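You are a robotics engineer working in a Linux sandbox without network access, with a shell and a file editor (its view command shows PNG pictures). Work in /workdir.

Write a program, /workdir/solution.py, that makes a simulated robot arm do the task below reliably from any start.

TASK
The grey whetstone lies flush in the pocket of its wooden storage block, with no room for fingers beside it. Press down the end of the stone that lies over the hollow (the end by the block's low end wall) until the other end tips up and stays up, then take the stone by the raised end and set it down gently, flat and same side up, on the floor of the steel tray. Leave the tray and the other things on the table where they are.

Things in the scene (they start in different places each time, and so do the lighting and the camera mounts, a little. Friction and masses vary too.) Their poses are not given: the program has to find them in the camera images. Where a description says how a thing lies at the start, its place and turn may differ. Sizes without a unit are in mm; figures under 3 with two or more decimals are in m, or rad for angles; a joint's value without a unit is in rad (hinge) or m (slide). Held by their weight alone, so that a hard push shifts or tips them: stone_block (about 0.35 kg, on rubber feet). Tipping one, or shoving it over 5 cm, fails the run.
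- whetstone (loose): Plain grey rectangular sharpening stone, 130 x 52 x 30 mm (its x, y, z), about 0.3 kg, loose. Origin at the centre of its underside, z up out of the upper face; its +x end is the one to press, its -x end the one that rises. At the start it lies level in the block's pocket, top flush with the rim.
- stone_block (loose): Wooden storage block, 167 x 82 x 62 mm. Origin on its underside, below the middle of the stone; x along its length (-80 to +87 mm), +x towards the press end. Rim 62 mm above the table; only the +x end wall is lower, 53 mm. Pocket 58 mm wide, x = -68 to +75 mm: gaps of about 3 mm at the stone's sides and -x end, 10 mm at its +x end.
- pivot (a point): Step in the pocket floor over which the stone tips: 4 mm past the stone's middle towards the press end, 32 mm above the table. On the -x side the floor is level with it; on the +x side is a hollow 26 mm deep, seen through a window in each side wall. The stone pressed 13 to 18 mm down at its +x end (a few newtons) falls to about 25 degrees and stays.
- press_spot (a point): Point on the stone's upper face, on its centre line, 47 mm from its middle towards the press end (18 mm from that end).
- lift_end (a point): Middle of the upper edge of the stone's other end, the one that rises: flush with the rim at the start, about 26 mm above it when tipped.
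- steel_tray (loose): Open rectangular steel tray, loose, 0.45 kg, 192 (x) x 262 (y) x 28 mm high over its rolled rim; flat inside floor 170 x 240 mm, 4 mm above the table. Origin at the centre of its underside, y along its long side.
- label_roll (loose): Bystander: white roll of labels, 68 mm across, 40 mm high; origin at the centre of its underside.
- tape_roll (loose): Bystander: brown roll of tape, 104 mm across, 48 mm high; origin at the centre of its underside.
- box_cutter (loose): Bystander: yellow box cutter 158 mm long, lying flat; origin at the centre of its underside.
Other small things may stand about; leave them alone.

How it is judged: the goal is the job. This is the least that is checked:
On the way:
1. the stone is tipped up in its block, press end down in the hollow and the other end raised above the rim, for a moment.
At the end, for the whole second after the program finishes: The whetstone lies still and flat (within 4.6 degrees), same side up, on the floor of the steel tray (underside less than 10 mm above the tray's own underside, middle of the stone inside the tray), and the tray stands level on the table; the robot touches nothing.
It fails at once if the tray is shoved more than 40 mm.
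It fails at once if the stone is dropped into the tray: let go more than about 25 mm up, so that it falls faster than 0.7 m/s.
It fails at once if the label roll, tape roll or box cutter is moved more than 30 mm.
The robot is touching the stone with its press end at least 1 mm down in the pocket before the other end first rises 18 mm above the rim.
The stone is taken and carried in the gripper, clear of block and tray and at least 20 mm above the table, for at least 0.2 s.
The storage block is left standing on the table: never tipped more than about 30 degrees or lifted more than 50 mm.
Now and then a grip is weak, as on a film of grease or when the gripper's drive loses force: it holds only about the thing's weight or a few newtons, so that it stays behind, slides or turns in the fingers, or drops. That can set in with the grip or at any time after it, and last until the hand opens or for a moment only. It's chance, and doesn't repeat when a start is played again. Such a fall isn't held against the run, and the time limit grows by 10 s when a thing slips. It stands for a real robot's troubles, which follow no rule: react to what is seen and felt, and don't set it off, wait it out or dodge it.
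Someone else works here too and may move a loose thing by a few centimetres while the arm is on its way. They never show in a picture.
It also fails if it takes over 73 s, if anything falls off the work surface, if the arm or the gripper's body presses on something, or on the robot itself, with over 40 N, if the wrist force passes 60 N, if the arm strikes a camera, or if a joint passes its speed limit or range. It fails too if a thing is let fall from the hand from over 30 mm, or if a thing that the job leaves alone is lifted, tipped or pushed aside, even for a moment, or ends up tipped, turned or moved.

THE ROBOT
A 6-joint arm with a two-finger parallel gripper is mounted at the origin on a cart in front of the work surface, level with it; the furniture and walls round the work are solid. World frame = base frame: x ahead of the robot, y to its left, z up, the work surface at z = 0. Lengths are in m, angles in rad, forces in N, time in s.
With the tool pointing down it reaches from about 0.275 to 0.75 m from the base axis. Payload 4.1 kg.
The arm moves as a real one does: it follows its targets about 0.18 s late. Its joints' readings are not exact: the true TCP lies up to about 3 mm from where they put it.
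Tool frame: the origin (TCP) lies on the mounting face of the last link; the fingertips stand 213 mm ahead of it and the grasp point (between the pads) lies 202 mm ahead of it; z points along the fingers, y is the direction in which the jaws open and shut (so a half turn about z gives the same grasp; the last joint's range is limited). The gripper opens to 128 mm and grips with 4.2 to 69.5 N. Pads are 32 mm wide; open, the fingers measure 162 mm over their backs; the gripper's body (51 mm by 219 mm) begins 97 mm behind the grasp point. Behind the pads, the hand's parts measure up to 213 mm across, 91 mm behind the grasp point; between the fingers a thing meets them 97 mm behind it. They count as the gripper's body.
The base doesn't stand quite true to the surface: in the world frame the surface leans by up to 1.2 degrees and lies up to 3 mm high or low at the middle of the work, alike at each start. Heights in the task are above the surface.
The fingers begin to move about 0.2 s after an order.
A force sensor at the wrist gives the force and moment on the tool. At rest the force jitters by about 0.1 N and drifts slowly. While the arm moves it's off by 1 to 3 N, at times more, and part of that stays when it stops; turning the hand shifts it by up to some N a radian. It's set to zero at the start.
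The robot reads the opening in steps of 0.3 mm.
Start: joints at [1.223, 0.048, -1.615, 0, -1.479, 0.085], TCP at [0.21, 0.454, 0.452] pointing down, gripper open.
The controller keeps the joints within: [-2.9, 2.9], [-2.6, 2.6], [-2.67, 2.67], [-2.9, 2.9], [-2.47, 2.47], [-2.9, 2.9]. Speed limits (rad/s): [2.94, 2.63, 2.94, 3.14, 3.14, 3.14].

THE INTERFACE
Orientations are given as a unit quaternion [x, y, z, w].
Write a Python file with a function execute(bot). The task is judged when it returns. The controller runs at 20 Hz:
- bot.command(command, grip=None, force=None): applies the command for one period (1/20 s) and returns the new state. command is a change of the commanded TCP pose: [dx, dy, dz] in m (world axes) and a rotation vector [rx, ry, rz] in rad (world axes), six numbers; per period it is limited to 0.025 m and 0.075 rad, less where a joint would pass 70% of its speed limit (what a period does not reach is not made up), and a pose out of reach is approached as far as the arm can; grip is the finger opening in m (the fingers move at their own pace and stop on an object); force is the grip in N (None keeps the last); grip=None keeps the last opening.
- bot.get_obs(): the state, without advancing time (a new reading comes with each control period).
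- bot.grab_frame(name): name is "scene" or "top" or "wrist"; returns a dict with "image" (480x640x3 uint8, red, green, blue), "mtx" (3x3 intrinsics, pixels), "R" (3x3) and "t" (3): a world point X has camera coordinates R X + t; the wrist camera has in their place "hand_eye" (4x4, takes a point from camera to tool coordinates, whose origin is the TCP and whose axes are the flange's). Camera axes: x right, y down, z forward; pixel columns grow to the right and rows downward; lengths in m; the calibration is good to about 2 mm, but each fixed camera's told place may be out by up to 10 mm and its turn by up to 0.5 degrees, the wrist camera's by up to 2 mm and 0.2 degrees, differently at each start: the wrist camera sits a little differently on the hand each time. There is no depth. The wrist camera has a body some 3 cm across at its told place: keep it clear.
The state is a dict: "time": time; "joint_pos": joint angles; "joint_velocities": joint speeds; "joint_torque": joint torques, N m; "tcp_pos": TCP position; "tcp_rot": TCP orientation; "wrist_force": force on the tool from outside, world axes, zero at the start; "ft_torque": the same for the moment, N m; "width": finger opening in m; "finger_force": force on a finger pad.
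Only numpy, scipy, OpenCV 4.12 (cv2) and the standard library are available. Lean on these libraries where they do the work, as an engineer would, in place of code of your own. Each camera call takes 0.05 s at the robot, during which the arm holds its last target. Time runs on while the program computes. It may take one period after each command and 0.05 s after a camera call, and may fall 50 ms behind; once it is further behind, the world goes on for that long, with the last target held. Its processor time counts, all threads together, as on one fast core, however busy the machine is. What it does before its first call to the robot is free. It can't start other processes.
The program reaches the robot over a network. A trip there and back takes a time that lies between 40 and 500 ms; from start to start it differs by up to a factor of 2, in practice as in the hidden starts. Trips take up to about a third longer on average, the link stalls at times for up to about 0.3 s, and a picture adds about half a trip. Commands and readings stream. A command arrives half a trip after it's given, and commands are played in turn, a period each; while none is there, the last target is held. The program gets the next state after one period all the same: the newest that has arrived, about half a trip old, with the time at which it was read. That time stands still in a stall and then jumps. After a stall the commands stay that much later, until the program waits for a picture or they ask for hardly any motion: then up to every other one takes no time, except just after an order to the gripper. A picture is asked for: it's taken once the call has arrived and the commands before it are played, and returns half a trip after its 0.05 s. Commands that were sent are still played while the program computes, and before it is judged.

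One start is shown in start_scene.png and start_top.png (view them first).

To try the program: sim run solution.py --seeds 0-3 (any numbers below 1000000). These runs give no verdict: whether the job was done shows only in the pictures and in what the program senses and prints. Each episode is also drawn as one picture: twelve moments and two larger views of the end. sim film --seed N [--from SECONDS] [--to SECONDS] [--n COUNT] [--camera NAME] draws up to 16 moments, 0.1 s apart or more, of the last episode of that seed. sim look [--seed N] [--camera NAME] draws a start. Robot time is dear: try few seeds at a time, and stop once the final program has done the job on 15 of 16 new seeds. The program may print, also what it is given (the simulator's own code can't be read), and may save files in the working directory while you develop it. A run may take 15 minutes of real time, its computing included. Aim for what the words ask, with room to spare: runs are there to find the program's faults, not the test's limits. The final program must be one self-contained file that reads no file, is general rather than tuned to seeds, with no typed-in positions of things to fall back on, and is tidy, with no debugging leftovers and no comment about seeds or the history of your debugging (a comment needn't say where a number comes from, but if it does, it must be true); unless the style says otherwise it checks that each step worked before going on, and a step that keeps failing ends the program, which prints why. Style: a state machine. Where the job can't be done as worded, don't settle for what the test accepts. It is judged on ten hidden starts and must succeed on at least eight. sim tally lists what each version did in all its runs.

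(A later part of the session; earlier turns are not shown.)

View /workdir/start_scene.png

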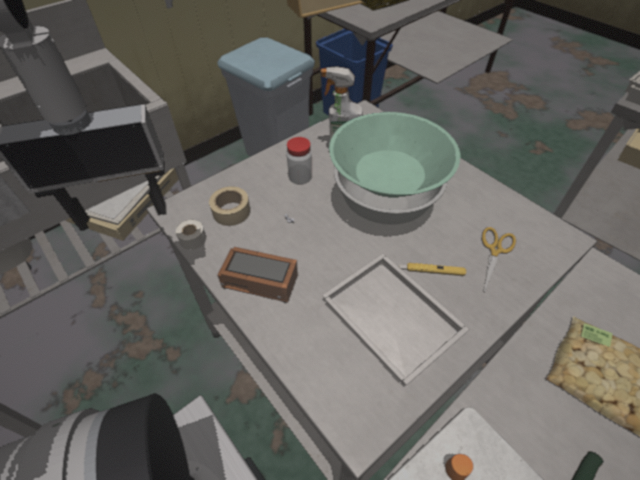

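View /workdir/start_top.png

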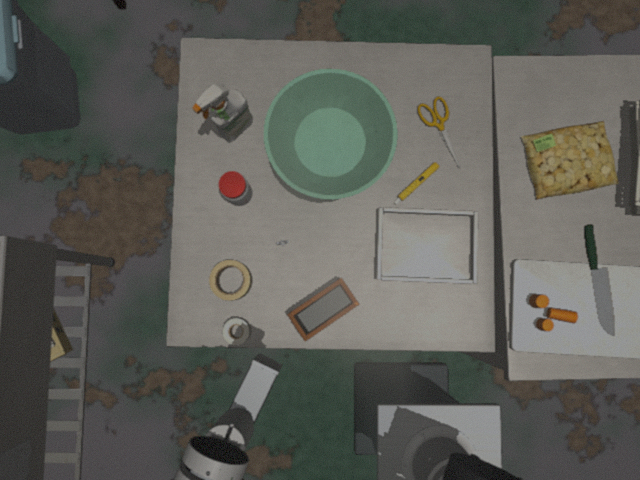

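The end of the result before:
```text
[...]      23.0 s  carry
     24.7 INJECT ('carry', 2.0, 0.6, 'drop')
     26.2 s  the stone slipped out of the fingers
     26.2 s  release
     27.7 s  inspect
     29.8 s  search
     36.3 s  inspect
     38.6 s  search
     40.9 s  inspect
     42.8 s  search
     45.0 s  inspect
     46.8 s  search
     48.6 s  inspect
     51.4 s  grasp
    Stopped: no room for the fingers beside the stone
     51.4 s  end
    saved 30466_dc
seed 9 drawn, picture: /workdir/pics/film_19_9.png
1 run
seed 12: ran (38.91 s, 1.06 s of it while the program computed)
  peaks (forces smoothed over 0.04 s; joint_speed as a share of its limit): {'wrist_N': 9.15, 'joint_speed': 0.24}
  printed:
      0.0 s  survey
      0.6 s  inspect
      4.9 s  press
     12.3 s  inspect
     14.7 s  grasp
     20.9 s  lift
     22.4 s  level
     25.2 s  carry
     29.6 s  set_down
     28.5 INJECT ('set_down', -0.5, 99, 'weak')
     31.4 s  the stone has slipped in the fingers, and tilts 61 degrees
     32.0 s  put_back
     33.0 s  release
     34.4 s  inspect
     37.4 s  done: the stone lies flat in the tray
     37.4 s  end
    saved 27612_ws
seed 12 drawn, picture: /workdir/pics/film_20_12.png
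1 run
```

```bash
cd /workdir && cat part2.py
```

```bash
cd /workdir && cat part1.py
```

```bash
cd /workdir && cat build.sh inj.sh dbg.py harness.py show.py log.py summ.py; ls -t d | head -20; sim tally
```

```text


# ---------------------------------------------------------------------------- planning

OPENING = STONE[1] + 0.018
FINGER_CLEARANCE = 0.0055
PRESS_X = 0.048
PRESS_LEAN = np.radians(20)


def box_distance(points, low, high):
    outside = np.maximum(np.subtract(low, points), points - high)
    return np.linalg.norm(np.maximum(outside, 0), axis=-1) + np.minimum(outside.max(axis=-1), 0)


def reachable(hand):
    """Whether the last joint, and the wrist's distance from the base, are well within range."""
    wrist = apply(hand, (0, 0, -WRIST_BEHIND_TIPS))
    bearing = np.arctan2(wrist[1], wrist[0])
    return abs(wrap(yaw_of(hand) - bearing)) < 2.55 and 0.28 < np.hypot(*wrist[:2]) < 0.73


def either_way(hand):
    """`hand`, or its half turn if the last joint needs that."""
    return hand if reachable(hand) else hand @ HALF_TURN


def grasp_choices():
    """Hand poses across the stone's width, in its frame, and the merit of each."""
    pad = grid(np.linspace(-0.015, 0.015, 16), (0,), np.linspace(-0.021, -0.001, 11))
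    hands, merits = [], []
    for x, z, lean in grid(np.arange(-0.056, 0.057, 0.004), np.arange(0.006, 0.024, 0.001),
                           np.radians((-20, -10, 0, 10, 20))):
        hand = hand_pose((x, 0, z), 0, lean)
        on_pad = apply(hand, pad)
        if on_pad[:, 2].min() < 0.006:
            continue
        covered = np.mean((abs(on_pad[:, 0]) < STONE[0] / 2) & (on_pad[:, 2] < STONE[2]))
        if covered > 0.3:
            hands.append(hand)
            merits.append(min(covered, 0.8) - 3 * abs(x) - 1.5 * lean ** 2)
    return np.array(hands), np.array(merits)


GRASPS, GRASP_MERITS = grasp_choices()
FINGER_POINTS = grid((-PAD_HALF, 0, PAD_HALF),
                     np.outer((-1, 1), (STONE[1] / 2 + 0.004, OPENING / 2 + FINGER_THICKNESS)).ravel(),
                     (0, -0.015, -0.035))
UNDERSIDE = grid(np.linspace(-0.065, 0.065, 27), np.linspace(-0.024, 0.024, 5), (0,))
HAND_POINTS = np.vstack([grid((-0.026, 0.026), np.linspace(-0.11, 0.11, 7), (-0.108, -0.15, -0.19)),
                         grid((0.065, 0.097), (-0.006, 0.026), (-0.177,))])


def as_gripped(stone):
    """The pose the closing fingers give a stone: one that leans sideways is partly righted."""
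    roll = np.arcsin(stone[2, 1])
    return stone @ turned_about(STONE_MIDDLE, roll=-np.clip(roll, -0.38, 0.38) * (abs(roll) > 0.3))


def plan_grasp(stone, block, tray, yaw):
    """The best hand pose for taking the stone, its camera towards `yaw` if possible, or None."""
    hands = stone @ GRASPS
    points = np.einsum("nij,mj->nmi", hands[:, :3, :3], FINGER_POINTS) + hands[:, None, :3, 3]
    by_block, by_tray = apply(inv(block), points), apply(inv(tray), points)
    room = box_distance(by_block, (BLOCK_X[0], -BLOCK_HALF_WIDTH, 0), (BLOCK_X[1], BLOCK_HALF_WIDTH, RIM))
    round_tray = box_distance(by_tray, (*-TRAY_OUTER, -1), (*TRAY_OUTER, TRAY_RIM))
    in_tray = (TRAY_INNER - abs(by_tray[..., :2])).min(axis=-1)
    room = np.minimum.reduce([room, np.maximum(round_tray, in_tray), by_block[..., 2]]).min(axis=1)
    tilt = np.arccos(np.clip(-hands[:, 2, 2], -1, 1))
    merit = GRASP_MERITS + 10 * np.minimum(room, 0.008) - np.maximum(tilt - 0.3, 0)
    merit[(room < FINGER_CLEARANCE) | (tilt > 0.7)] = -np.inf
    for index in np.argsort(-merit)[:50]:
        if np.isfinite(merit[index]):
            options = sorted((hands[index], hands[index] @ HALF_TURN),
                             key=lambda hand: abs(wrap(yaw_of(hand) - yaw)))
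            for hand in filter(reachable, options):
                return hand
    return None


def plan_place(tray, held, bulk, yaw):
    """Where on the tray's floor to lay the stone, whose pose in the hand is `held`, or None.

    Weighs the room to the tray's walls, the hand's room to bulky things and the turn from `yaw`.
    """
    grip = inv(held)
    outline = np.vstack([STONE_CORNERS, apply(grip, FINGER_POINTS)])
    best, most = None, -np.inf
    for turn in np.radians(np.arange(0, 360, 10)):
        turned = pose((0, 0, TRAY_FLOOR), turn)
        points = apply(turned, outline)[:, :2]
        low, high = points.min(axis=0), points.max(axis=0)
        for offset in grid((0, -0.015, 0.015), (0, -0.025, 0.025)):
            wall = (TRAY_INNER - (high - low) / 2 - abs(offset)).min()
            if wall < 0.012:
                continue
            place = tray @ shifted(turned, (*(offset - (low + high) / 2), 0))
            hand = place @ grip
            room = bulk.clearance(apply(hand, HAND_POINTS))
            merit = (min(wall, 0.03) + 0.1 * wall + 1.5 * min(room, 0.04)
                     - 0.005 * abs(hand_turn(yaw, hand)))
            if merit > most and room > 0.01 and reachable(hand):
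                best, most = place, merit
    return best


def hand_turn(yaw, goal):
    """The turn about the vertical from `yaw` to the hand pose `goal`, within the last joint's range."""
    bearing = np.arctan2(goal[1, 3], goal[0, 3])
    return wrap(yaw_of(goal) - bearing) - wrap(yaw - bearing)


def hand_path(start, goal, shares):
    """Hand poses at `shares` of the way from start to goal, the fingertips going straight."""
    yaw = hand_turn(yaw_of(start), goal)
    tilt = turn_between(start, pose(yaw=-yaw) @ goal)
    turns = Rotation.from_rotvec(np.outer(shares, (0, 0, yaw))) * Rotation.from_rotvec(np.outer(shares, tilt))
    hands = start + np.multiply.outer(shares, goal - start)
    hands[:, :3, :3] = turns.as_matrix() @ start[:3, :3]
    return hands


def headroom(start, goal, bulk):
    """By how much to raise a move so that the hand passes well clear of bulky things."""
    points = np.vstack([apply(hand, HAND_POINTS) for hand in hand_path(start, goal, np.linspace(0, 1, 12))])
    return next(height for height in np.arange(0, 2 * TALL, 0.005)
                if bulk.clearance(points + (0, 0, height)) > 0.015)


def height_above(points, block, tray):
    """The least height of `points` above what is below them: block, tray or table."""
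    x, y, _ = apply(inv(block), points).T
    over_block = (x > BLOCK_X[0] - 0.003) & (x < BLOCK_X[1] + 0.003) & (abs(y) < BLOCK_HALF_WIDTH + 0.003)
    over_pocket = (x > POCKET_X[0]) & (x < POCKET_X[1]) & (abs(y) < POCKET_HALF_WIDTH)
    by_tray = abs(apply(inv(tray), points)[:, :2])
    heights = np.select(
        [over_pocket & (x > PIVOT[0] + 0.003), over_pocket, over_block,
         (by_tray < TRAY_INNER - 0.006).all(axis=1), (by_tray < TRAY_OUTER + 0.006).all(axis=1)],
        [HOLLOW_FLOOR, PIVOT[2], RIM, TRAY_FLOOR, TRAY_RIM])
    return (points[:, 2] - block[2, 3] - heights).min()


def plan_swivel(hand, stone, block, tray):
    """Lower a stone that stands on one end and swivels in the fingers, until it nearly lies.

    Returns the fingertips' path and the stone's last pose. While the stone is steep the hand
    draws back a little faster than an arc about its foot would, so that the foot can't jam.
    """
    corners = apply(stone, STONE_CORNERS)
    foot = STONE_CORNERS[np.argsort(corners[:, 2])[:2]].mean(axis=0)
    rest = UNDERSIDE[abs(UNDERSIDE[:, 0] - foot[0]) > 0.045]
    turn = turn_between(stone, pose(yaw=yaw_of(stone)))
    steps = int(np.linalg.norm(turn) / 0.04) + 1
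    drop = (0, 0, np.clip(height_above(apply(stone, UNDERSIDE), block, tray), 0, 0.01))
    path, stone = [hand[:3, 3] - drop], shifted(stone, np.negative(drop))
    for _ in range(steps):
        leg = path[-1] - apply(stone, foot)
        step = Rotation.from_rotvec(turn / steps).apply(leg) - leg
        step[:2] *= 1.15 if leg[2] > 0.8 * np.linalg.norm(leg[:2]) else 0.4
        swivel = pose(path[-1] + step)
        swivel[:3, :3] = Rotation.from_rotvec(turn / steps).as_matrix()
        lower = swivel @ pose(-path[-1]) @ stone
        tips = apply(hand, FINGER_POINTS) + path[-1] + step - hand[:3, 3]
        if min(height_above(apply(lower, rest), block, tray), height_above(tips, block, tray) - 0.006) < 0.004:
            break
        path.append(path[-1] + step)
        stone = lower
    return path, stone


def plan_drag(hand, stone, block, tray):
    """The least sideways shift that gives a stone standing on one end room to lie and be taken."""
    standing = np.vstack([apply(stone, UNDERSIDE), apply(hand, FINGER_POINTS)])
    foot = standing[standing[:, 2] < standing[:, 2].min() + 0.004].mean(axis=0)
    bed = apply(levelled(stone, foot), grid(np.linspace(-0.075, 0.075, 16), np.linspace(-0.06, 0.06, 13), (0,)))
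    least = min(height_above(standing, block, tray), 0) - 0.006
    steps = np.linspace(-0.08, 0.08, 17)
    for shift in sorted(grid(steps, steps, (0,)), key=np.linalg.norm):
        if np.linalg.norm(shift) > 0.08:
            break
        way = np.vstack([standing + share * shift for share in np.linspace(0, 1, 9)])
        if (height_above(bed + shift, block, tray) > -0.012 and height_above(way, block, tray) > least
                and height_above(foot[None] + shift, block, tray) < 0.012):
            return shift
    return np.zeros(3)


def levelled(stone, about):
    """The stone's pose when turned level about the world point `about`."""
    level = pose(yaw=yaw_of(stone))
    return shifted(level, about - apply(level, apply(inv(stone), about)))


# ------------------------------------------------------------------------------ motion

class Failure(Exception):
    """The job can't go on."""


class Bump(Exception):
    """The hand met something it shouldn't have."""


class Arm:
    BUMP_FORCE = 20.0

    def __init__(self, bot):
        self.bot = bot
        self.state = bot.get_obs()
        self.target = hand_of(self.state)
        self.order = {}

    @property
    def hand(self):
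        return hand_of(self.state)

    @property
    def force(self):
        return np.asarray(self.state["wrist_force"])

    @property
    def moment(self):
        """The moment on the tool, in its own axes."""
        return self.hand[:3, :3].T @ self.state["ft_torque"]

    def grip(self, opening, force):
        """Order the fingers; the order goes out with the next step."""
        self.order = {"grip": opening, "force": force}

    def step(self, target):
        flange = (0, 0, -TOOL_LENGTH)
        shift = apply(target, flange) - apply(self.target, flange)
        self.state = self.bot.command(np.r_[shift, turn_between(self.target, target)], **self.order)
        self.target, self.order = target, {}

    def wait(self, done, seconds):
        """Hold the target until done() or the time is up; says whether it was done."""
        for _ in range(round(seconds / PERIOD)):
            self.step(self.target)
            if done():
                return True
        return False

    def pause(self, seconds):
        self.wait(lambda: False, seconds)

    def lag(self):
        return gap(self.hand, self.target) + 0.2 * np.linalg.norm(turn_between(self.hand, self.target))

    def settle(self):
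        self.wait(lambda: self.lag() < 0.0012 and abs(self.state["joint_velocities"]).max() < 0.015, 1.5)

    def await_fingers(self, done):
        return self.wait(lambda: done(self.state["width"]), 2.0)

    def move(self, goal, speed=0.3, turn_speed=1.0, stop=lambda: False):
        """Go smoothly to `goal`. Returns False if stop() ended the move early."""
        start = self.target
        yaw = hand_turn(yaw_of(start), goal)
        tilt = np.linalg.norm(turn_between(start, pose(yaw=-yaw) @ goal))
        seconds = max(gap(start, goal) / speed, (abs(yaw) + 2 * tilt) / turn_speed,
                      np.sqrt(gap(start, goal) / 0.6), 0.1)
        steps = int(np.ceil(np.pi / 2 * seconds / PERIOD))
        for target in hand_path(start, goal, (1 - np.cos(np.linspace(0, np.pi, steps + 1)[1:])) / 2):
            self.step(target)
            if np.linalg.norm(self.force) > self.BUMP_FORCE:
                self.halt()
                raise Bump
            if stop():
                return False
        return True

    def halt(self):
        """Take the target back to where the hand was last known to be."""
        goal = self.hand
        while gap(self.target, goal) > 1e-6:
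            way = goal[:3, 3] - self.target[:3, 3]
            self.step(shifted(self.target, way * min(1, 0.01 / np.linalg.norm(way))))

    def feel(self, path, limit, stop=lambda: False, lead=0.0025):
        """Slide the hand through the points `path`; says whether a force of `limit` stopped it.

        The target never runs more than `lead` ahead of the newest reading, which bounds the
        force on a hard contact however late the readings come.
        """
        rest = self.force
        path = np.vstack([self.target[:3, 3], path])
        run = np.r_[0, np.cumsum(np.linalg.norm(np.diff(path, axis=0), axis=1))]

        def point(done):
            return np.array([np.interp(done, run, axis) for axis in path.T])

        done, heading = 0.0, np.zeros(3)
        for _ in range(round((3 + run[-1] / lead) / PERIOD)):
            ahead = (self.target[:3, 3] - self.hand[:3, 3]) @ heading
            if stop() or (done >= run[-1] and ahead < 0.0005):
                break
            done = min(done + np.clip(lead - ahead, 0, lead / 4), run[-1])
            way = point(done) - self.target[:3, 3]
            if np.linalg.norm(way) > 1e-6:
                heading = way / np.linalg.norm(way)
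            self.step(shifted(self.target, way))
            if np.linalg.norm(self.force - rest) > limit:
                self.halt()
                return True
        return False

    def look(self, camera="wrist"):
        frame = self.bot.grab_frame(camera)
        self.state = self.bot.get_obs()
        return View(frame, self.state)


# ----------------------------------------------------------------------------- the job

class Job:
    """The state machine. Each state is a method that returns the next state, or None."""
    TRIES = {"survey": 3, "inspect": 16, "search": 4, "press": 5, "grasp": 6, "lift": 5, "level": 5,
             "carry": 9, "set_down": 4, "put_back": 3, "release": 6}
    LAST_LOOK = 67.0                # s; a later check of the result would overrun the time limit
    GRIP_FORCE = 60.0
    CARRY_HEIGHT = RIM + 0.017      # of the stone's lowest point
    GOOD_FIT = 0.65
    SMALL_SLIP = 0.1                # rad; less is within the camera's error

    def __init__(self, bot):
        self.arm = Arm(bot)
        self.block = self.tray = self.bulk = None
        self.stone = None           # where it was last seen, or is expected
        self.held = None            # its pose in the hand
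        self.scene_tray = None      # the tray as the scene camera, with its own errors, puts it
        self.tint = None            # the stone's colour; known once its press end is
        self.press_depth = 0.0135
        self.visits = Counter()

    def run(self):
        state = self.survey
        while state:
            name = state.__name__
            self.visits[name] += 1
            if self.visits[name] > self.TRIES[name]:
                raise Failure(f"the step '{name}' keeps failing")
< truncated lines 343-414 >
... the stone's face as that swings towards the low wall. A straight push would jam
        on friction and shove the stone back from the pivot.
        """
        arm = self.arm

        def fingers_at(depth):
            swing = 0.62 * min(depth, 0.01) + 0.3 * max(depth - 0.01, 0)
            edge = hand_pose((PRESS_X + swing, 0, RIM - depth), np.pi, -PRESS_LEAN)
            return either_way(self.block @ edge @ pose((PAD_HALF, 0, 0)))

        arm.grip(0.0, 30)
        arm.move(fingers_at(-0.012))
        arm.settle()
        if not arm.await_fingers(lambda width: width < 0.003) or not self.still_there(arm.look()):
            return self.inspect
        if not arm.feel([fingers_at(0.01)[:3, 3]], 6.0, lead=0.004):
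            arm.feel([fingers_at(self.press_depth)[:3, 3]], 3.0)
        arm.pause(0.2)
        self.press_depth = min(self.press_depth + 0.003, 0.022)
        arm.move(arm.target @ pose((0, 0, -0.045)))
        self.stone = self.block @ TIPPED_IN_BLOCK
        return self.inspect

    def grasp(self):
        """Close the fingers on the stone's sides, clear of block and tray."""
        arm = self.arm
        hand = plan_grasp(as_gripped(self.stone), self.block, self.tray, yaw_of(arm.target))
        if hand is None:
            raise Failure("no room for the fingers beside the stone")
        arm.grip(OPENING, 30)
        arm.move(hand @ pose((0, 0, -0.04)))
        arm.settle()
        if not self.still_there(arm.look()):
            return self.inspect
        arm.move(hand @ pose((0, 0, -0.009)), 0.06)
        if arm.feel([hand[:3, 3]], 4.0):
            arm.move(arm.target @ pose((0, 0, -0.002)))
        arm.settle()
        arm.grip(0.0, self.GRIP_FORCE)
        arm.await_fingers(lambda width: width < STONE[1] + 0.003)
        arm.pause(0.3)
        if abs(arm.state["width"] - STONE[1]) > 0.004:
            self.say("the fingers did not close on the stone")
            return self.release
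        self.held = inv(arm.hand) @ as_gripped(self.stone)
        return self.lift

    def lift(self):
        """Draw the stone a little way up, away from the low wall, and check the grip."""
        arm = self.arm
        in_pocket = gap(self.stone, self.block @ TIPPED_IN_BLOCK) < 0.015
        away = -0.006 * self.block[:3, 0] * in_pocket
        arm.move(shifted(arm.target, away + (0, 0, 0.03)), 0.08, stop=self.dropped)
        arm.settle()
        if self.dropped():
            return self.release
        if self.slip_in_fingers(arm.look()) > 0.14:
            arm.move(shifted(arm.target, -away))
            return self.put_back
        return self.level

    def level(self):
        """Turn the stone level at carrying height, and check the grip."""
        arm = self.arm
        hand = self.carrying_pose(self.level_hand())
        arm.move(raised(hand, headroom(hand, hand, self.bulk)), 0.08, 0.7, self.dropped)
        arm.settle()
        return self.after_grip_check()

    def carry(self):
        """Bring the stone over the tray, and see that both are as planned."""
        arm = self.arm
        hand = self.level_hand()
        place = plan_place(self.tray, self.held, self.bulk, yaw_of(hand))
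        if place is None:
            self.say("no safe way to lay the stone in the tray")
            return self.put_back
        start, goal = self.carrying_pose(hand), self.carrying_pose(place @ inv(self.held))
        extra = headroom(start, goal, self.bulk)
        if gap(raised(start, extra), arm.target) > 0.004 or tilt_of(inv(hand) @ arm.target) > 0.02:
            arm.move(raised(start, extra), 0.1, 0.7, self.dropped)
            arm.settle()
        rest = arm.moment

        def disturbed():
            return self.dropped() or np.linalg.norm(arm.moment - rest) > 0.15

        if self.dropped() or not arm.move(raised(goal, extra), 0.11, 0.6, disturbed):
            arm.halt()
            arm.settle()
            return self.after_grip_check()
        arm.settle()
        return self.trouble_over_tray() or self.set_down

    def set_down(self):
        """Lower the stone to just above the tray's rim, look once more, and lay it on the floor."""
        arm = self.arm
        arm.move(self.at_height(arm.target, self.tray[2, 3] + TRAY_RIM + 0.015), 0.12, stop=self.dropped)
        arm.settle()
        remedy = self.trouble_over_tray()
        if remedy:
            return remedy
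        self.lay_down()
        return self.release

    def put_back(self):
        """Lower a badly held stone on to whatever is below, to take it anew."""
        self.lay_down()
        return self.release

    def release(self):
        """Open the fingers and draw them back."""
        arm = self.arm
        arm.grip(OPENING, 30)
        self.held = None
        if not arm.await_fingers(lambda width: width > OPENING - 0.004):
            return self.release
        arm.pause(0.15)
        arm.move(arm.target @ pose((0, 0, -0.04)), 0.12)
        return self.inspect

    # What is where.

    def look_down_on(self, stone, height):
        """A wrist picture with the stone in the middle, between the open fingers."""
        arm = self.arm
        above = hand_pose((*stone[:2, 3], max(height, stone[2, 3] + 0.1)), yaw_of(stone) + np.pi)
        hand = either_way(above) @ pose((-0.035, -0.01, 0))
        if arm.target[2, 3] < RIM + 0.025:
            arm.move(raised(arm.target, RIM + 0.03 - arm.target[2, 3]))
        arm.grip(FULL_OPEN, 30)
        arm.move(hand)
        arm.settle()
        return arm.look()

    def update_block(self, view):
        """Fit the block anew if the view shows it; says whether it did."""
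        block, quality = fit_block(view, self.block)
        if quality < 0.85:
            rough = spot_block(view, self.block[:3, 3], 0.2)
            if rough is not None:
                block, quality = fit_block(view, raised(facing_like(rough, self.block), self.block[2, 3]))
        if quality > 0.6:
            self.block = block
        return quality > 0.6

    def find_press_end(self, view):
        """Choose the block's half turn that puts the stone where it belongs in the pocket."""
        options = []
        for guess in (self.block, self.block @ HALF_TURN):
            block, _ = fit_block(view, guess)
            stone, quality = fit_stone(view, block @ LEVEL_IN_BLOCK, block, SEATED, WIDE)
            if quality > 0.7:
                options.append((abs((inv(block) @ stone)[0, 3]), block))
        if len(options) == 2 and gap(self.stone, self.block @ LEVEL_IN_BLOCK) < 0.02:
            self.block = min(options, key=lambda option: option[0])[1]
            core = apply(self.block @ LEVEL_IN_BLOCK, STONE_CORE)
            self.tint = np.median(values_at(view, view.redness(), core))
        self.stone = self.block @ LEVEL_IN_BLOCK
        return self.tint is not None

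    def best_stone(self, view, block_seen):
        """Fit the stone, favouring the ways it can lie at rest: (pose, merit)."""
        flat = pose((*self.stone[:2, 3], self.block[2, 3] + TRAY_FLOOR / 2), yaw_of(self.stone))
        guesses = [flat] if self.stone[2, 3] - flat[2, 3] < 0.015 else []
        if block_seen:
            guesses += [self.block @ turned_about(PIVOT, share * TIP_ANGLE) @ LEVEL_IN_BLOCK
                        for share in (0, 0.35, 0.65, 1)]
        likeness = stone_likeness(view, self.tint)
        fits = [fit_stone(view, guess, self.block, SEATED, WIDE) for guess in guesses]
        stone, merit = max([(self.stone, 0.0)] + [(fit[0], merit_of(view, likeness, *fit)) for fit in fits],
                           key=lambda pair: pair[1])
        if merit < 0.8:
            found, better = search_stone(view, likeness, self.stone, self.block)
            if better > merit + 0.15:
                return found, better
        return stone, merit

    def still_there(self, view):
        """A last look before touching the stone, in case it has been moved."""
        stone, quality = fit_stone(view, self.stone, self.block, SEATED, NARROW)
        rivals = [fit_stone(view, shifted(self.stone, along * self.stone[:3, 0] * (1, 1, 0)), self.block,
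                            SEATED, WIDE) for along in (-0.045, -0.03, -0.015, 0.015, 0.03, 0.045)]
        beaten = any(better > quality + 0.1 and gap(rival, stone) > 0.008 for rival, better in rivals)
        if quality > 0.55 and not beaten and np.linalg.norm((stone - self.stone)[:2, 3]) < 0.005:
            return True
        self.say("the stone is not where it was")
        return False

    def find_tray(self, top, scene):
        """Search the top picture for the tray, and cross-check with the scene picture."""
        distinct = []
        for score, tray in spot_trays(top, WORK_CENTRE, 0.35, np.radians(np.arange(0, 180, 3)), 0.003):
            if all(gap(tray, other) > 0.04 for _, other in distinct):
                distinct.append((score, tray))
        pairs = [(first, spot_tray_near(scene, first[1], 0.04, 4.5)) for first in distinct[:5]]
        (score, tray), (check, self.scene_tray) = max(pairs, key=lambda pair: pair[0][0] * pair[1][0])
        self.tray = shifted(tray, (self.scene_tray - tray)[:3, 3] / 2)
        return score * check > 0.45

    def update_tray(self, wrist):
        """Follow the tray with the scene camera, and refine its pose with the wrist picture."""
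        scene = self.arm.look("scene")
        self.tray = raised(self.tray, self.block[2, 3] - self.tray[2, 3])
        options = []
        unmoved = spot_tray_near(scene, self.scene_tray, 0.006, 0)[0] + 0.08, self.scene_tray
        for score, seen in (unmoved, spot_tray_near(scene, self.scene_tray, 0.08, 21)):
            tray = seen @ inv(self.scene_tray) @ self.tray
            check, refined = spot_tray_near(wrist, tray, 0.018, 3)
            options.append((score + check, seen, refined if check > 0.45 else tray))
        _, self.scene_tray, self.tray = max(options, key=lambda option: option[0])

    def lies_in_tray(self):
        corners = apply(inv(self.tray) @ self.stone, STONE_CORNERS)
        return (tilt_of(self.stone) < 0.07 and corners[:, 2].min() < TRAY_FLOOR + 0.014
                and (abs(corners[:, :2]) < TRAY_OUTER).all())

    # The stone in the hand.

    def lost(self):
        return self.arm.state["width"] < STONE[1] - 0.008

    def dropped(self):
        """Follow the held stone, and say whether the fingers have lost it."""
        if self.held is not None and self.lost():
            self.say("the stone slipped out of the fingers")
            self.held = None
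        elif self.held is not None:
            self.stone = self.arm.hand @ self.held
        return self.held is None

    def slip_in_fingers(self, view):
        """Measure how the stone sits in the fingers. Returns its slip, as an angle."""
        before, likeness = view.hand @ self.held, stone_likeness(view, self.tint)

        def fit(guess, radii):
            stone, quality = fit_stone(view, guess, self.block, GRIPPED, radii)
            return stone, merit_of(view, likeness, stone, quality)

        stone, merit = fit(before, NARROW)
        if merit < 0.8:
            guesses = [view.hand @ turned_about((0, 0, -0.008), turn) @ self.held
                       for turn in np.radians(np.arange(-90, 91, 7.5))]
            fits = [fit(guess, WIDE) for guess in guesses
                    if apply(guess, STONE_MIDDLE)[2] < apply(before, STONE_MIDDLE)[2] + 0.002]
            stone, merit = max(fits + [(stone, merit + 0.1)], key=lambda pair: pair[1])
        if merit < 0.4:
            self.say("the stone can't be made out in the fingers")
            return np.inf
        held = inv(view.hand) @ stone
        slip = max(np.linalg.norm(turn_between(before, stone)), gap(inv(held), inv(self.held)) / 0.05)
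        if slip > self.SMALL_SLIP:
            self.say(f"the stone has slipped in the fingers, and tilts {np.degrees(tilt_of(stone)):.0f} degrees")
            self.stone, self.held = stone, held
        return slip

    def trouble_over_tray(self):
        """Check the grip and the room in the tray below. Returns the state that helps, or None."""
        if self.dropped():
            return self.release
        view = self.arm.look()
        slip, planned = self.slip_in_fingers(view), self.tray
        self.update_tray(view)
        if self.SMALL_SLIP < slip < np.inf:
            return self.put_back
        points = np.vstack([apply(self.stone, STONE_CORNERS), apply(view.hand, FINGER_POINTS)])
        room = (TRAY_INNER - abs(apply(inv(self.tray), points)[:, :2])).min()
        if room < 0.01 or (room < 0.02 and gap(planned, self.tray) > 0.008):
            self.say("the tray is not where it was thought to be")
            return self.carry
        return None

    def after_grip_check(self):
        """Check the grip and choose the next state: a stone that has swung down is put down."""
        if self.dropped():
            return self.release
        slip = self.slip_in_fingers(self.arm.look())
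        steady = slip < np.inf and tilt_of(self.stone) < 0.25 and tilt_of(self.level_hand()) < 0.5
        return self.carry if steady else self.put_back

    def level_hand(self):
        """The hand turned about its fingertips so that the stone is level."""
        hand = self.arm.target
        return levelled(hand @ self.held, hand[:3, 3]) @ inv(self.held)

    def at_height(self, hand, height):
        """`hand` moved up or down to put the stone's lowest corner at `height`."""
        return raised(hand, height - apply(hand @ self.held, STONE_CORNERS)[:, 2].min())

    def carrying_pose(self, hand):
        return self.at_height(hand, self.block[2, 3] + self.CARRY_HEIGHT)

    def lay_down(self):
        """Lower the stone until it rests on what is below."""
        arm = self.arm
        stone = arm.target @ self.held
        clear = height_above(apply(stone, UNDERSIDE), self.block, self.tray) - 0.01
        if clear > 0:
            arm.move(raised(arm.target, -clear), 0.06, stop=self.dropped)
        arm.settle()
        if self.dropped():
            return
        if tilt_of(stone) > self.SMALL_SLIP:
            self.swivel_down()
        elif not arm.feel([raised(arm.target, -0.04)[:3, 3]], 3.5, self.dropped) and not self.dropped():
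            raise Failure("nothing was felt below the stone")

    def swivel_down(self):
        """Draw a stone that hangs askew to a free place, and let it swivel flat in a loose grip."""
        arm = self.arm
        shift = plan_drag(arm.target, arm.target @ self.held, self.block, self.tray)
        arm.move(shifted(arm.target, shift), 0.05, stop=self.dropped)
        arm.settle()
        if not self.dropped():
            arm.grip(0.0, 6)
            path, self.stone = plan_swivel(arm.target, arm.target @ self.held, self.block, self.tray)
            arm.feel(path, 15.0, self.lost, lead=0.012)
            arm.settle()


def execute(bot):
    try:
        Job(bot).run()
    except Failure as reason:
        print(f"Stopped: {reason}.")
```

```text
"""Tip a whetstone up in its storage block, take it out and lay it in the steel tray.

Poses are 4x4 matrices in the world frame. The hand's pose has the tool's axes and its
origin midway between the fingertips. Lengths are in m, angles in rad, forces in N.
"""
import itertools
from collections import Counter

import cv2
import numpy as np
from scipy.spatial.transform import Rotation

cv2.setNumThreads(1)

# The things.
STONE = np.array([0.130, 0.052, 0.030])
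BLOCK_X = (-0.080, 0.087)
BLOCK_HALF_WIDTH = 0.041
POCKET_X = (-0.068, 0.075)
POCKET_HALF_WIDTH = 0.029
HOLLOW_FLOOR = 0.006
RIM = 0.062
LOW_WALL = 0.053
PIVOT = np.array([0.004, 0.0, 0.032])
TIP_ANGLE = np.radians(25)
TRAY_OUTER = np.array([0.096, 0.131])       # half sizes
TRAY_INNER = np.array([0.085, 0.120])
TRAY_RIM = 0.028
TRAY_FLOOR = 0.004
TALL = 0.22                                 # height assumed for bulky bystanders

# The robot.
PERIOD = 0.05
TOOL_LENGTH = 0.213
PAD_HALF = 0.016
FINGER_THICKNESS = 0.017
FULL_OPEN = 0.128
WRIST_BEHIND_TIPS = 0.398
WORK_CENTRE = np.array([0.5, 0.1, 0.0])     # middle of the area searched by the fixed cameras


# ---------------------------------------------------------------------------- geometry

def pose(xyz=(0, 0, 0), yaw=0.0, pitch=0.0, roll=0.0):
    matrix = np.eye(4)
    matrix[:3, :3] = Rotation.from_euler("ZYX", [yaw, pitch, roll]).as_matrix()
    matrix[:3, 3] = xyz
    return matrix


def hand_pose(xyz, yaw=0.0, lean=0.0):
    """Fingers down, camera on the side `yaw`, the hand's top leaning to that side by `lean`."""
    return pose(xyz, yaw, lean) @ np.diag([1.0, -1.0, -1.0, 1.0])


def apply(matrix, points):
    return np.asarray(points) @ matrix[:3, :3].T + matrix[:3, 3]


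def inv(matrix):
    return np.linalg.inv(matrix)


def shifted(matrix, offset):
    return pose(offset) @ matrix


def raised(matrix, height):
    return shifted(matrix, (0, 0, height))


def yaw_of(matrix):
    return np.arctan2(matrix[1, 0], matrix[0, 0])


def tilt_of(matrix):
    return np.arccos(np.clip(abs(matrix[2, 2]), 0, 1))


def wrap(angle):
    return (angle + np.pi) % (2 * np.pi) - np.pi


def turn_between(a, b):
    """Rotation vector, in world axes, that turns pose a into pose b."""
    return Rotation.from_matrix(b[:3, :3] @ a[:3, :3].T).as_rotvec()


def gap(a, b):
    return np.linalg.norm(a[:3, 3] - b[:3, 3])


def grid(*axes):
    return np.array(list(itertools.product(*axes)), float)


def turned_about(point, pitch=0.0, roll=0.0):
    return pose(point, pitch=pitch, roll=roll) @ pose(-np.asarray(point))


STONE_CORNERS = grid((-0.5, 0.5), (-0.5, 0.5), (0, 1)) * STONE
STONE_MIDDLE = (0, 0, STONE[2] / 2)
LEVEL_IN_BLOCK = pose((0, 0, PIVOT[2]))
TIPPED_IN_BLOCK = turned_about(PIVOT, TIP_ANGLE) @ LEVEL_IN_BLOCK
HALF_TURN = pose(yaw=np.pi)


def facing_like(matrix, other):
    """`matrix` or its half turn, whichever has its x axis nearer to that of `other`."""
    return matrix if matrix[:3, 0] @ other[:3, 0] > 0 else matrix @ HALF_TURN


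def hand_of(state):
    matrix = np.eye(4)
    matrix[:3, :3] = Rotation.from_quat(state["tcp_rot"]).as_matrix()
    matrix[:3, 3] = state["tcp_pos"] + TOOL_LENGTH * matrix[:3, 2]
    return matrix


# ------------------------------------------------------------------------------ vision

class View:
    """One picture, with its camera's pose and a mask of the pixels the hand leaves free."""

    def __init__(self, frame, state):
        self.mtx = np.asarray(frame["mtx"])
        image = cv2.GaussianBlur(np.asarray(frame["image"], np.float32), (0, 0), 0.7)
        self.log = cv2.log(image + 12)
        self.free = np.ones(image.shape[:2], np.uint8)
        if "hand_eye" in frame:
            self.hand = hand_of(state)
            self.to_camera = inv(self.hand @ pose((0, 0, -TOOL_LENGTH)) @ frame["hand_eye"])
            self._mask_hand(state["width"])
        else:
            self.to_camera = np.eye(4)
            self.to_camera[:3, :3], self.to_camera[:3, 3] = frame["R"], frame["t"]
        self.eye = inv(self.to_camera)[:3, 3]

    def _mask_hand(self, width):
        parts = [grid((-0.03, 0.027), (-0.11, 0.11), (-0.117,))]
        for side in (-1, 1):
            inner = width / 2 + 0.003
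            tip = grid((-PAD_HALF, PAD_HALF), (inner, inner + FINGER_THICKNESS), (0.001,))
            root = grid((-0.02, 0.02), (inner, inner + 0.021), (-0.1,))
            slide = grid((-0.02, 0.02), (inner, inner + 0.06), (-0.098,))
            parts += [np.vstack([tip, root]) * (1, side, 1), slide * (1, side, 1)]
        for part in parts:
            pixels = self.project(apply(self.hand, part)).astype(np.int32)
            cv2.fillConvexPoly(self.free, cv2.convexHull(pixels), 0)

    def project(self, points):
        rays = apply(self.to_camera, points) @ self.mtx.T
        return rays[..., :2] / np.maximum(rays[..., 2:], 1e-3)

    def sees(self, pixels):
        cols, rows = np.round(pixels).astype(int).T
        height, width = self.free.shape
        inside = (cols > 2) & (cols < width - 3) & (rows > 2) & (rows < height - 3)
        return inside & (self.free[rows.clip(0, height - 1), cols.clip(0, width - 1)] > 0)

    def colours(self, pixels):
        """Log colours at an (n, m, 2) array of pixels."""
        return cv2.remap(self.log, pixels.astype(np.float32), None, cv2.INTER_LINEAR,
                         borderMode=cv2.BORDER_REPLICATE)

    def plan(self, image, plane, reach, step):
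        """`image` resampled on a square of the pose `plane`: columns along x, rows along y."""
        half = int(reach / step)
        to_plane = np.array([[step, 0, -half * step], [0, step, -half * step], [0, 0, 0], [0, 0, 1]])
        homography = self.mtx @ (self.to_camera @ plane @ to_plane)[:3]
        return cv2.warpPerspective(image, homography, (2 * half + 1,) * 2,
                                   flags=cv2.INTER_LINEAR | cv2.WARP_INVERSE_MAP,
                                   borderMode=cv2.BORDER_REPLICATE)

    def redness(self):
        return self.log[..., 0] - self.log[..., 1]

    def brightness(self):
        return np.ascontiguousarray(self.log[..., 1])


def plan_point(plane, picture, step, col, row):
    half = picture.shape[0] // 2
    return apply(plane, ((col - half) * step, (row - half) * step, 0))


def spot_block(view, centre, reach):
    """Rough pose of the block, up to a half turn: the wood-coloured outline of its size."""
    step, plane = 0.002, pose((*centre[:2], RIM))
    red = view.plan(view.redness(), plane, reach, step)
    wood = (red - np.median(red) > 0.2).astype(np.uint8)
    wood = cv2.morphologyEx(wood, cv2.MORPH_CLOSE, np.ones((3, 3), np.uint8))
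    best, least = None, 0.05
    for outline in cv2.findContours(wood, cv2.RETR_LIST, cv2.CHAIN_APPROX_SIMPLE)[0]:
        middle, (length, width), degrees = cv2.minAreaRect(outline)
        if length < width:
            length, width, degrees = width, length, degrees + 90
        error = abs(length * step - np.ptp(BLOCK_X)) + abs(width * step - 2 * BLOCK_HALF_WIDTH)
        if error < least:
            place = plan_point(plane, red, step, *middle) - (0, 0, RIM)
            best, least = pose(place, np.radians(degrees)), error
    return best


def gap_end_forward(view, block):
    """Turn a rough block pose so that +x is the end with the wide gap beside the stone."""
    def blue(end):
        points = grid(end * np.linspace(0.058, 0.07, 5), np.linspace(-0.018, 0.018, 7), (RIM,))
        return view.colours(view.project(apply(block, points))[None])[..., 2].mean()

    return block if blue(1) < blue(-1) else block @ HALF_TURN


def spot_rectangles(view, image, centre, reach, yaws, step, outlines, full_contrast):
    """Best place at each yaw for a rectangle with edges at the half sizes `outlines`.

    Returns (score, pose) pairs, best first. The score is the geometric mean over the four
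    sides of their contrast; parts out of sight count as weak edges.
    """
    step_pixels = step * view.mtx[0, 0] / np.linalg.norm(view.eye - centre)
    image, free = cv2.GaussianBlur(image, (0, 0), 0.5 * step_pixels), view.free.copy()
    free[[0, -1]] = free[:, [0, -1]] = 0
    free = cv2.erode(free, np.ones((13, 13), np.uint8))
    border = int(np.max(outlines) / step) + 2
    found = []
    for yaw in yaws:
        plane = pose(centre, yaw)
        picture = view.plan(image, plane, reach + border * step, step)
        hidden = view.plan(free, plane, reach + border * step, step) == 0
        score = 1.0
        for axis in (0, 1):
            run = int(np.min(outlines, axis=0)[1 - axis] / step / 2) | 1
            slope = cv2.Sobel(picture, cv2.CV_32F, 1 - axis, axis, scale=1 / 8)
            slope[hidden] = 0
            edge = np.abs(cv2.blur(slope, (1, run) if axis == 0 else (run, 1)))
            edge = np.minimum(edge / full_contrast, 1)
            edge[hidden] = 0.3
            edge = cv2.blur(edge, (1, 3 * run) if axis == 0 else (3 * run, 1))
            for side in (-1, 1):
                shifts = [side * round(half[axis] / step) for half in outlines]
                score = score * sum(np.roll(edge, s, 1 - axis) for s in shifts) / len(shifts)
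        score = score[border:-border, border:-border]
        _, top, _, where = cv2.minMaxLoc(score)
        found.append((max(top, 0) ** 0.25, pose(plan_point(plane, score, step, *where), yaw)))
    return sorted(found, key=lambda pair: -pair[0])


def spot_trays(view, centre, reach, yaws, step):
    """Scored tray poses near `centre`, a point on the table."""
    rim = TRAY_RIM - 0.002
    found = spot_rectangles(view, view.brightness(), np.add(centre, (0, 0, rim)), reach, yaws, step,
                            (TRAY_OUTER, TRAY_INNER), 0.04)
    return [(score, raised(place, -rim)) for score, place in found]


def spot_tray_near(view, tray, reach, turn):
    yaws = yaw_of(tray) + np.radians(np.arange(-turn, turn + 1, 1.5))
    return spot_trays(view, tray[:3, 3], reach, yaws, 0.0028)[0]


class Bulk:
    """Where bulky coloured things stand on the table, as seen from above."""
    STEP = 0.005

    def __init__(self, view):
        chroma = view.log - view.log.mean(axis=2, keepdims=True)
        disc = cv2.getStructuringElement(cv2.MORPH_ELLIPSE, (21, 21))
        taken = False
        for height in (TALL / 2, TALL):
            picture = view.plan(chroma, pose(WORK_CENTRE + (0, 0, height)), 0.65, self.STEP)
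            middle = len(picture) // 2
            table = np.median(picture[middle - 30:middle + 30, middle - 30:middle + 30], axis=(0, 1))
            coloured = (np.linalg.norm(picture - table, axis=2) > 0.08).astype(np.uint8)
            _, labels = cv2.connectedComponents(cv2.morphologyEx(coloured, cv2.MORPH_OPEN, disc))
            floor = np.r_[0, labels[0], labels[-1], labels[:, 0], labels[:, -1]]
            taken = taken | ~np.isin(labels, floor)
        self.distance = cv2.distanceTransform((~taken).astype(np.uint8), cv2.DIST_L2, 5) * self.STEP

    def clearance(self, points):
        size = len(self.distance)
        cells = np.round((points[:, :2] - WORK_CENTRE[:2]) / self.STEP).astype(int) + size // 2
        cols, rows = cells.clip(0, size - 1).T
        aside = np.minimum(self.distance[rows, cols], 1.0)
        return np.hypot(aside, np.maximum(points[:, 2] - TALL, 0)).min()


def edge_samples(start, end, outward, spacing=0.004):
    """Rows of (point, direction along the edge, direction out of the face)."""
    start, end = np.asarray(start, float), np.asarray(end, float)
    length = np.linalg.norm(end - start)
    shares = np.linspace(0.003 / length, 1 - 0.003 / length, int(length / spacing))
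    rest = np.tile(np.r_[(end - start) / length, outward], (len(shares), 1))
    return np.hstack([start + np.outer(shares, end - start), rest])


def stone_faces():
    """(middle, normal, edge samples) of each of the stone's faces, the upper one first."""
    faces = []
    for axis, sign in itertools.product((2, 0, 1), (1, -1)):
        normal = sign * np.eye(3)[axis]
        middle = (normal / 2 + (0, 0, 0.5)) * STONE
        edges = []
        for along, across in itertools.permutations(np.delete(np.eye(3), axis, 0)):
            for outward in (across, -across):
                mid, half = middle + outward * STONE / 2, along * STONE / 2
                edges.append(edge_samples(mid - half, mid + half, outward))
        faces.append((middle, normal, np.vstack(edges)))
    return faces


STONE_FACES = stone_faces()
STONE_CORE = grid(np.linspace(-0.06, 0.06, 25), (-0.02, -0.007, 0.007, 0.02), (0.005, 0.025))
TINT_WEIGHT = 14        # of faint changes of tint against changes of brightness
BLOCK_EDGES = np.vstack(
    [edge_samples((BLOCK_X[0], y, RIM), (0.07, y, RIM), (0, np.sign(y), 0), 0.006)
     for y in (-BLOCK_HALF_WIDTH, BLOCK_HALF_WIDTH)]
    + [edge_samples((x, -0.036, z), (x, 0.036, z), (np.sign(x), 0, 0))
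       for x, z in zip(BLOCK_X, (RIM, LOW_WALL))])


def profiles(view, place, samples, radius):
    """The samples in sight, their image normals, and the colours along those normals."""
    points = apply(place, samples[:, :3])
    pixels = view.project(points)
    along, out = (view.project(points + 1e-3 * samples[:, k:k + 3] @ place[:3, :3].T) - pixels
                  for k in (3, 6))
    along /= np.linalg.norm(along, axis=1, keepdims=True) + 1e-9
    normal = along[:, ::-1] * (1, -1)
    normal *= np.where((normal * out).sum(axis=1) < 0, -1, 1)[:, None]
    seen = view.sees(pixels + 2 * normal) & view.sees(pixels - 2 * normal)
    if not seen.any():
        return None
    pixels, along, normal = pixels[seen], along[seen], normal[seen]
    lines = pixels[:, None] + np.arange(-radius - 3, radius + 4)[:, None] * normal[:, None]
    colours = sum(view.colours(lines + k * along[:, None]) for k in (-2, 0, 2)) / 3
    return samples[seen], normal, colours


def relative(colours):
    """Log colours as shares of each profile's mean brightness, which keeps edges in place."""
    levels = np.exp(colours)
    return levels / levels.mean(axis=(1, 2), keepdims=True)


def pick_edges(contrast, merit, radius, least):
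    """Offset in pixels and contrast (0 if none) of the most fitting peak on each profile."""
    left, mid, right = contrast[:, :-2], contrast[:, 1:-1], contrast[:, 2:]
    offsets = np.arange(-radius, radius + 1)
    merit = merit * np.sqrt(np.clip(mid, 0, 5 * least)) * np.exp(-0.5 * (offsets / radius) ** 2)
    merit = merit * ((mid >= left) & (mid > right) & (mid > least))
    rows, cols = np.arange(len(mid)), merit.argmax(axis=1)
    left, mid, right = left[rows, cols], mid[rows, cols], right[rows, cols]
    fraction = 0.5 * (right - left) / np.maximum(2 * mid - left - right, 1e-6)
    return offsets[cols] + fraction.clip(-0.5, 0.5), mid * (merit[rows, cols] > 0)


def match_block(view, place, radius):
    """Image edges for the block's upper outline, where no side wall shows beyond it."""
    eye = apply(inv(place), view.eye)
    outline = ((eye - BLOCK_EDGES[:, :3]) * BLOCK_EDGES[:, 6:]).sum(axis=1) < 0.004
    found = profiles(view, place, BLOCK_EDGES[outline], radius)
    if found is None or len(found[0]) < len(BLOCK_EDGES) / 2:
        return []
    samples, normal, colours = found
    red = relative(colours) @ (1, 0, -1)
    offset, contrast = pick_edges(red[:, 1:-3] - red[:, 3:-1], 1.0, radius, 0.08)
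    return [(samples[:, :3], normal, offset, contrast > 0, np.ones(len(offset)))]


def match_stone(view, place, radius, block):
    """Image edges round each face in sight, favouring those with the face's colour inside.

    Shadows on the table can be as dark as the stone, but they differ a little in tint.
    """
    eye = apply(inv(place), view.eye)
    matches = []
    for middle, facing, samples in STONE_FACES:
        if (eye - middle) @ facing < 0.15 * np.linalg.norm(eye - middle):
            continue
        if facing[2] < 1:
            local = apply(inv(block) @ place, samples[:, :3])
            over_block = (abs(local[:, :2]) < (BLOCK_X[1], BLOCK_HALF_WIDTH)).all(axis=1)
            samples = samples[~over_block | (local[:, 2] > RIM + 0.002)]
        found = profiles(view, place, samples, radius)
        if found is None:
            continue
        samples, normal, colours = found
        points, outward = samples[:, :3], samples[:, 6:]
        face = view.colours(view.project(apply(place, points - 0.013 * outward))[:, None])
        inside = colours[:, 1:-5]
        unlike = ((inside - face).mean(axis=2) / 0.07) ** 2 + ((inside - face) @ (1, -1, 0) / 0.025) ** 2
        grey = np.ptp(inside, axis=2) < 0.3
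        levels = relative(colours)
        jump = levels[:, 3:-1] - levels[:, 1:-3]
        gain = TINT_WEIGHT / (1 + (np.ptp(colours @ (1, -1, 0), axis=1, keepdims=True) / 0.08) ** 2)
        change = np.hypot(np.linalg.norm(jump, axis=2), gain * (jump @ (1, -1, 0)))
        offset, contrast = pick_edges(change, grey * (0.1 + np.exp(-unlike)), radius, 0.03)
        # Only the outline counts as proof, the short ends double: creases may not show in shade.
        outline = ((eye - points) * outward).sum(axis=1) < 0.15 * np.linalg.norm(eye - points, axis=1)
        matches.append((points, normal, offset, contrast > 0, outline * (2 - abs(samples[:, 3]))))
    return matches


def fit_pose(view, match, guess, leeway, radii):
    """Move a model onto its image edges. Returns the pose and the share of edge confirmed.

    `leeway` is how far the guess may be out: three shifts and three turns in its own axes.
    """
    place, moved, quality = guess, np.zeros(6), 0.0
    prior = np.diag(1 / np.square(leeway))
    for radius in radii:
        matches = match(view, place, radius)
        if sum(len(part[0]) for part in matches) < 20:
            return guess, 0.0
        points, normal, offset, valid, proof = (np.concatenate(part) for part in zip(*matches))
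        to_camera = view.to_camera @ place
        seen = apply(to_camera, points)
        scaled = normal * np.diag(view.mtx)[:2] / seen[:, 2:]
        slope = np.c_[scaled, -(scaled * seen[:, :2]).sum(axis=1) / seen[:, 2]] @ to_camera[:3, :3]
        jacobian = np.c_[slope, np.cross(points, slope)]
        step = np.zeros(6)
        for scale in (radius, radius / 2, radius / 4, radius / 4):
            weight = valid / (1 + ((offset - jacobian @ step) / scale) ** 2) ** 2 / max(scale, 1.5) ** 2
            weighted = jacobian.T * weight
            step = np.linalg.solve(weighted @ jacobian + prior, weighted @ offset - prior @ moved)
        moved += step
        change = pose(step[:3])
        change[:3, :3] = Rotation.from_rotvec(step[3:]).as_matrix()
        place = place @ change
        quality = float(proof[valid & (abs(offset - jacobian @ step) < 1.2)].sum() / max(proof.sum(), 20))
    return place, quality


WIDE, NARROW = (14, 10, 6, 4, 3, 3), (6, 4, 3, 3)       # search radii, pixels
SEATED = (0.005, 0.003, 0.005, 0.015, 0.02, 0.03)       # leeway of a stone in the pocket
GRIPPED = (0.01, 0.002, 0.01, 0.015, 0.2, 0.02)
LOOSE = (0.02, 0.02, 0.02, 0.15, 0.25, 0.15)


def fit_block(view, guess):
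    return fit_pose(view, match_block, guess, (0.02, 0.02, 0.005, 0.01, 0.02, 0.1), WIDE)


def fit_stone(view, guess, block, leeway, radii):
    return fit_pose(view, lambda v, p, r: match_stone(v, p, r, block), guess, leeway, radii)


def values_at(view, image, points):
    pixels = view.project(points)
    cols, rows = np.round(pixels[view.sees(pixels)]).astype(int).T
    return image[rows, cols]


def stone_likeness(view, tint):
    """Per pixel, from 0 to 1: has the stone's tint, and isn't glare, whose tint is clipped."""
    red = view.log[..., 0]
    glare = ((red - np.percentile(red[::4, ::4], 99) + 0.16) / 0.08).clip(0, 1)
    return (1.25 - abs(view.redness() - tint) / 0.02 - 1.25 * glare).clip(0, 1).astype(np.float32)


def merit_of(view, likeness, stone, quality):
    """A fit's quality, marked down unless it covers stone-like pixels."""
    inside = values_at(view, likeness, apply(stone, STONE_CORE))
    return quality * min(1.35 * float(inside.mean()), 1.0) if len(inside) > 20 else 0.0


def search_stone(view, likeness, near, block):
    """The stone, lying or leaning anywhere round the pose `near`: (pose, merit)."""
    outlines = (STONE[:2] / 2 - (0.003, 0.001), STONE[:2] / 2 + (0.0, 0.001))
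    yaws = np.radians(np.arange(0, 180, 5))
    leans = ((0, 0), (-0.3, 0), (0.3, 0), (0, -0.65), (0, 0.65))
    fits = []
    for top in (0.032, 0.055, 0.085):
        found = spot_rectangles(view, likeness, np.r_[near[:2, 3], top], 0.15, yaws, 0.003, outlines, 0.3)
        for (_, face), (pitch, roll) in itertools.product(found[:2], leans):
            guess = facing_like(face, near) @ pose((0, 0, -STONE[2])) @ turned_about(STONE_MIDDLE, pitch, roll)
            stone, quality = fit_stone(view, guess, block, LOOSE, WIDE)
            fits.append((stone, merit_of(view, likeness, stone, quality)))
    return max(fits, key=lambda fit: fit[1])
```

```text
#!/bin/bash
# build.sh TAG VERBOSE [inject file]
cat part1.py part2.py > solution.py
(cat solution.py dbg.py; echo "TAG='$1';VERBOSE=$2"; [ -n "$3" ] && cat $3; cat harness.py) > dev.py
#!/bin/bash
# inj.sh tag seed "INJ tuple" verbose
(echo "INJ=$3"; cat inj.py) > inj_tmp.py; ./build.sh $1 ${4:-0} inj_tmp.py; sim run dev.py --seeds $2
def draw(v,img,stone=None,block=None,tray=None,mask=True):
    im=np.ascontiguousarray(img[...,::-1]).copy()
    if mask: cv2.drawContours(im,cv2.findContours(v.free,cv2.RETR_LIST,cv2.CHAIN_APPROX_NONE)[0],-1,(255,0,255),1)
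    def pts(P,c):
        for u in v.project(P):
            if abs(u).max()<2000: cv2.circle(im,(int(u[0]*16),int(u[1]*16)),12,c,-1,cv2.LINE_AA,4)
    if stone is not None:
        e=apply(inv(stone),v.eye)
        for m,n,s in STONE_FACES:
            if (e-m)@n>0: pts(apply(stone,s[:,:3]),(0,0,255))
    if block is not None: pts(apply(block,BLOCK_EDGES[:,:3]),(255,0,0))
    if tray is not None:
        for h in (TRAY_OUTER,TRAY_INNER):
            cv2.polylines(im,[v.project(apply(tray,np.array([[1,1,1],[1,-1,1],[-1,-1,1],[-1,1,1]])*[*h,.026])).round().astype(np.int32)],True,(0,160,0))
    return im
def desc(T): return f"{(T[:3,3]*1000).round(1)} ypr {Rotation.from_matrix(T[:3,:3]).as_euler('ZYX',degrees=True).round(1)}"

# ---- development harness (not part of the solution)
import pickle, traceback, time as _t
_execute=execute
class Rec:
    def __init__(s,bot): s.b=bot; s.L=[]; s.F=[]; s.state='';s.hook=None
    def get_obs(s): return s.b.get_obs()
    def command(s,c,**k):
        if s.hook: k=s.hook(k)
        o=s.b.command(c,**k); s.L.append((s.state,np.array(c),k,o)); return o
    def grab_frame(s,n):
        f=s.b.grab_frame(n); s.F.append(dict(state=s.state,n=n,f=f,o=s.b.get_obs())); return f
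def execute(bot):
    np.set_printoptions(suppress=True)
    r=Rec(bot); job=Job(r); say=job.say
    def say2(t):
        if r.F and 'stone' not in r.F[-1]: r.F[-1].update(stone=job.stone,block=job.block,tray=job.tray,held=job.held)
        if t in job.TRIES: r.state=t
        say(t)
    job.say=say2
    look=job.arm.look
    def look2(c='wrist'):
        if r.F and 'stone' not in r.F[-1]: r.F[-1].update(stone=job.stone,block=job.block,tray=job.tray,held=job.held)
        return look(c)
    job.arm.look=look2
    G=globals()
    if VERBOSE:
      for name in ('fit_stone','fit_block','spot_tray_near'):
        def mk(fn,name):
            def w(*a):
                x=fn(*a); T,q=(x[1],x[0]) if name=='spot_tray_near' else x
                if r.state!='search': print('         ',name,desc(T),round(q,2))
                return x
            return w
        G[name]=mk(G.setdefault('_o'+name,G[name]),name)
    if 'inject' in G: inject(r,job)
    try: job.run()
    except Failure as e: print('Stopped:',e)
    except Exception: print(traceback.format_exc())
    say2('end')
    tag=int(r.F[0]['f']['image'].astype(np.int64)[::40,::40].sum()%100000); tag=f"{int(abs(r.F[0]['f']['t'][0])*1e5)}_{TAG}"
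    pickle.dump((r.L,r.F),open(f'/workdir/d/r_{tag}.pkl','wb')); print('saved',tag)
import sys,pickle
exec(open('solution.py').read()); exec(open('dbg.py').read())
L,F=pickle.load(open(f'd/r_{sys.argv[1]}.pkl','rb'))
F=[x for x in F if x['n']=='wrist']
if len(sys.argv)>2: F=F[int(sys.argv[2]):int(sys.argv[3])]
I=[]
for x in F:
    v=View(x['f'],x['o']); im=draw(v,x['f']['image'],x.get('stone'),x.get('block'),x.get('tray'))
    cv2.putText(im,f"{x['state']} {x['o']['time']:.1f}",(10,465),0,.8,(0,255,255),2); I.append(im)
while len(I)%3: I.append(I[0]*0)
cv2.imwrite('m.png',np.vstack([np.hstack(I[i:i+3]) for i in range(0,len(I),3)]))
import sys,pickle
exec(open('solution.py').read())
np.set_printoptions(precision=2,suppress=True,linewidth=200,floatmode='fixed')
L,F=pickle.load(open(f'd/r_{sys.argv[1]}.pkl','rb'))
a,b=float(sys.argv[2]),float(sys.argv[3]); n=int(sys.argv[4]) if len(sys.argv)>4 else 1
for s,c,k,o in L[::n]:
    if a<=o['time']<=b:
        h=hand_of(o); print(f"{o['time']:.2f} {s} dz{c[2]*1000:.1f}",h[:3,3]*1000,'F',o['wrist_force'],'M',h[:3,:3].T@o['ft_torque'],f"w{o['width']*1000:.1f} ff{o['finger_force']:.1f}",k or '')
import sys,pickle
exec(open('solution.py').read()); exec(open('dbg.py').read())
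np.set_printoptions(precision=1,suppress=True)
for t in sys.argv[1:]:
    L,F=pickle.load(open(f'd/r_{t}.pkl','rb')); pk={}
    for s,c,k,o in L: pk[s]=max(pk.get(s,0),round(float(np.linalg.norm(o['wrist_force'])),1))
    ff=[(round(o['time'],1),round(o['finger_force'])) for s,c,k,o in L if s in('lift','level','carry') and o['finger_force']<50]
    W=[x for x in F if x['n']=='wrist']
    tip=[desc(inv(x['block'])@x['stone']) for x in W if x['state']=='grasp']
    print(t,pk,'weak',ff[:1],ff[-1:],'\n   tipped',tip,'\n   final',desc(inv(W[-1]['tray'])@W[-1]['stone']))
r_27612_ws.pkl
r_30466_dc.pkl
r_29406_wc.pkl
dc.pkl
wc2.pkl
r_28822_wv.pkl
wc.pkl
r_27362_wl.pkl
r_26601_a.pkl
r_29440_a.pkl
r_30038_a.pkl
r_30297_a.pkl
s15.pkl
r_30394_a.pkl
s2.pkl
r_30931_a.pkl
p1_413.pkl
p1_505.pkl
p0.pkl
versions 1-4: 5 runs
version 5, dev.py: 1 runs, on seeds 2; peak wrist force 6 N, highest fall 0 mm, largest shift of a thing to be left alone 0 mm
version 6, dev.py: 1 runs, on seeds 2; peak wrist force 57 N, highest fall 0 mm, largest shift of a thing to be left alone 0 mm
version 7, dev.py: 1 runs, on seeds 15; peak wrist force 8 N, highest fall 0 mm, largest shift of a thing to be left alone 0 mm
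version 8, dev.py: 4 runs, on seeds 3-6; peak wrist force 19 N, highest fall 0 mm, largest shift of a thing to be left alone 0 mm
version 9, dev.py: 1 runs, on seeds 7; peak wrist force 15 N, highest fall 0 mm, largest shift of a thing to be left alone 0 mm
version 10, dev.py: 1 runs, on seeds 8; peak wrist force 14 N, highest fall 7 mm, largest shift of a thing to be left alone 6 mm
version 11, dev.py: 1 runs, on seeds 8; peak wrist force 4 N, highest fall 11 mm, largest shift of a thing to be left alone 0 mm
version 12, dev.py: 1 runs, on seeds 9; peak wrist force 9 N, highest fall 57 mm, largest shift of a thing to be left alone 1 mm
version 13, dev.py: 1 runs, on seeds 10; peak wrist force 18 N, highest fall 1 mm, largest shift of a thing to be left alone 0 mm
version 14, dev.py: 1 runs, on seeds 8; peak wrist force 4 N, highest fall 18 mm, largest shift of a thing to be left alone 0 mm
version 15, dev.py: 1 runs, on seeds 9; peak wrist force 5 N, highest fall 49 mm, largest shift of a thing to be left alone 1 mm
version 16, dev.py: 1 runs, on seeds 12; peak wrist force 9 N, highest fall 13 mm, largest shift of a thing to be left alone 23 mm
The program as it stands hasn't run.
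```

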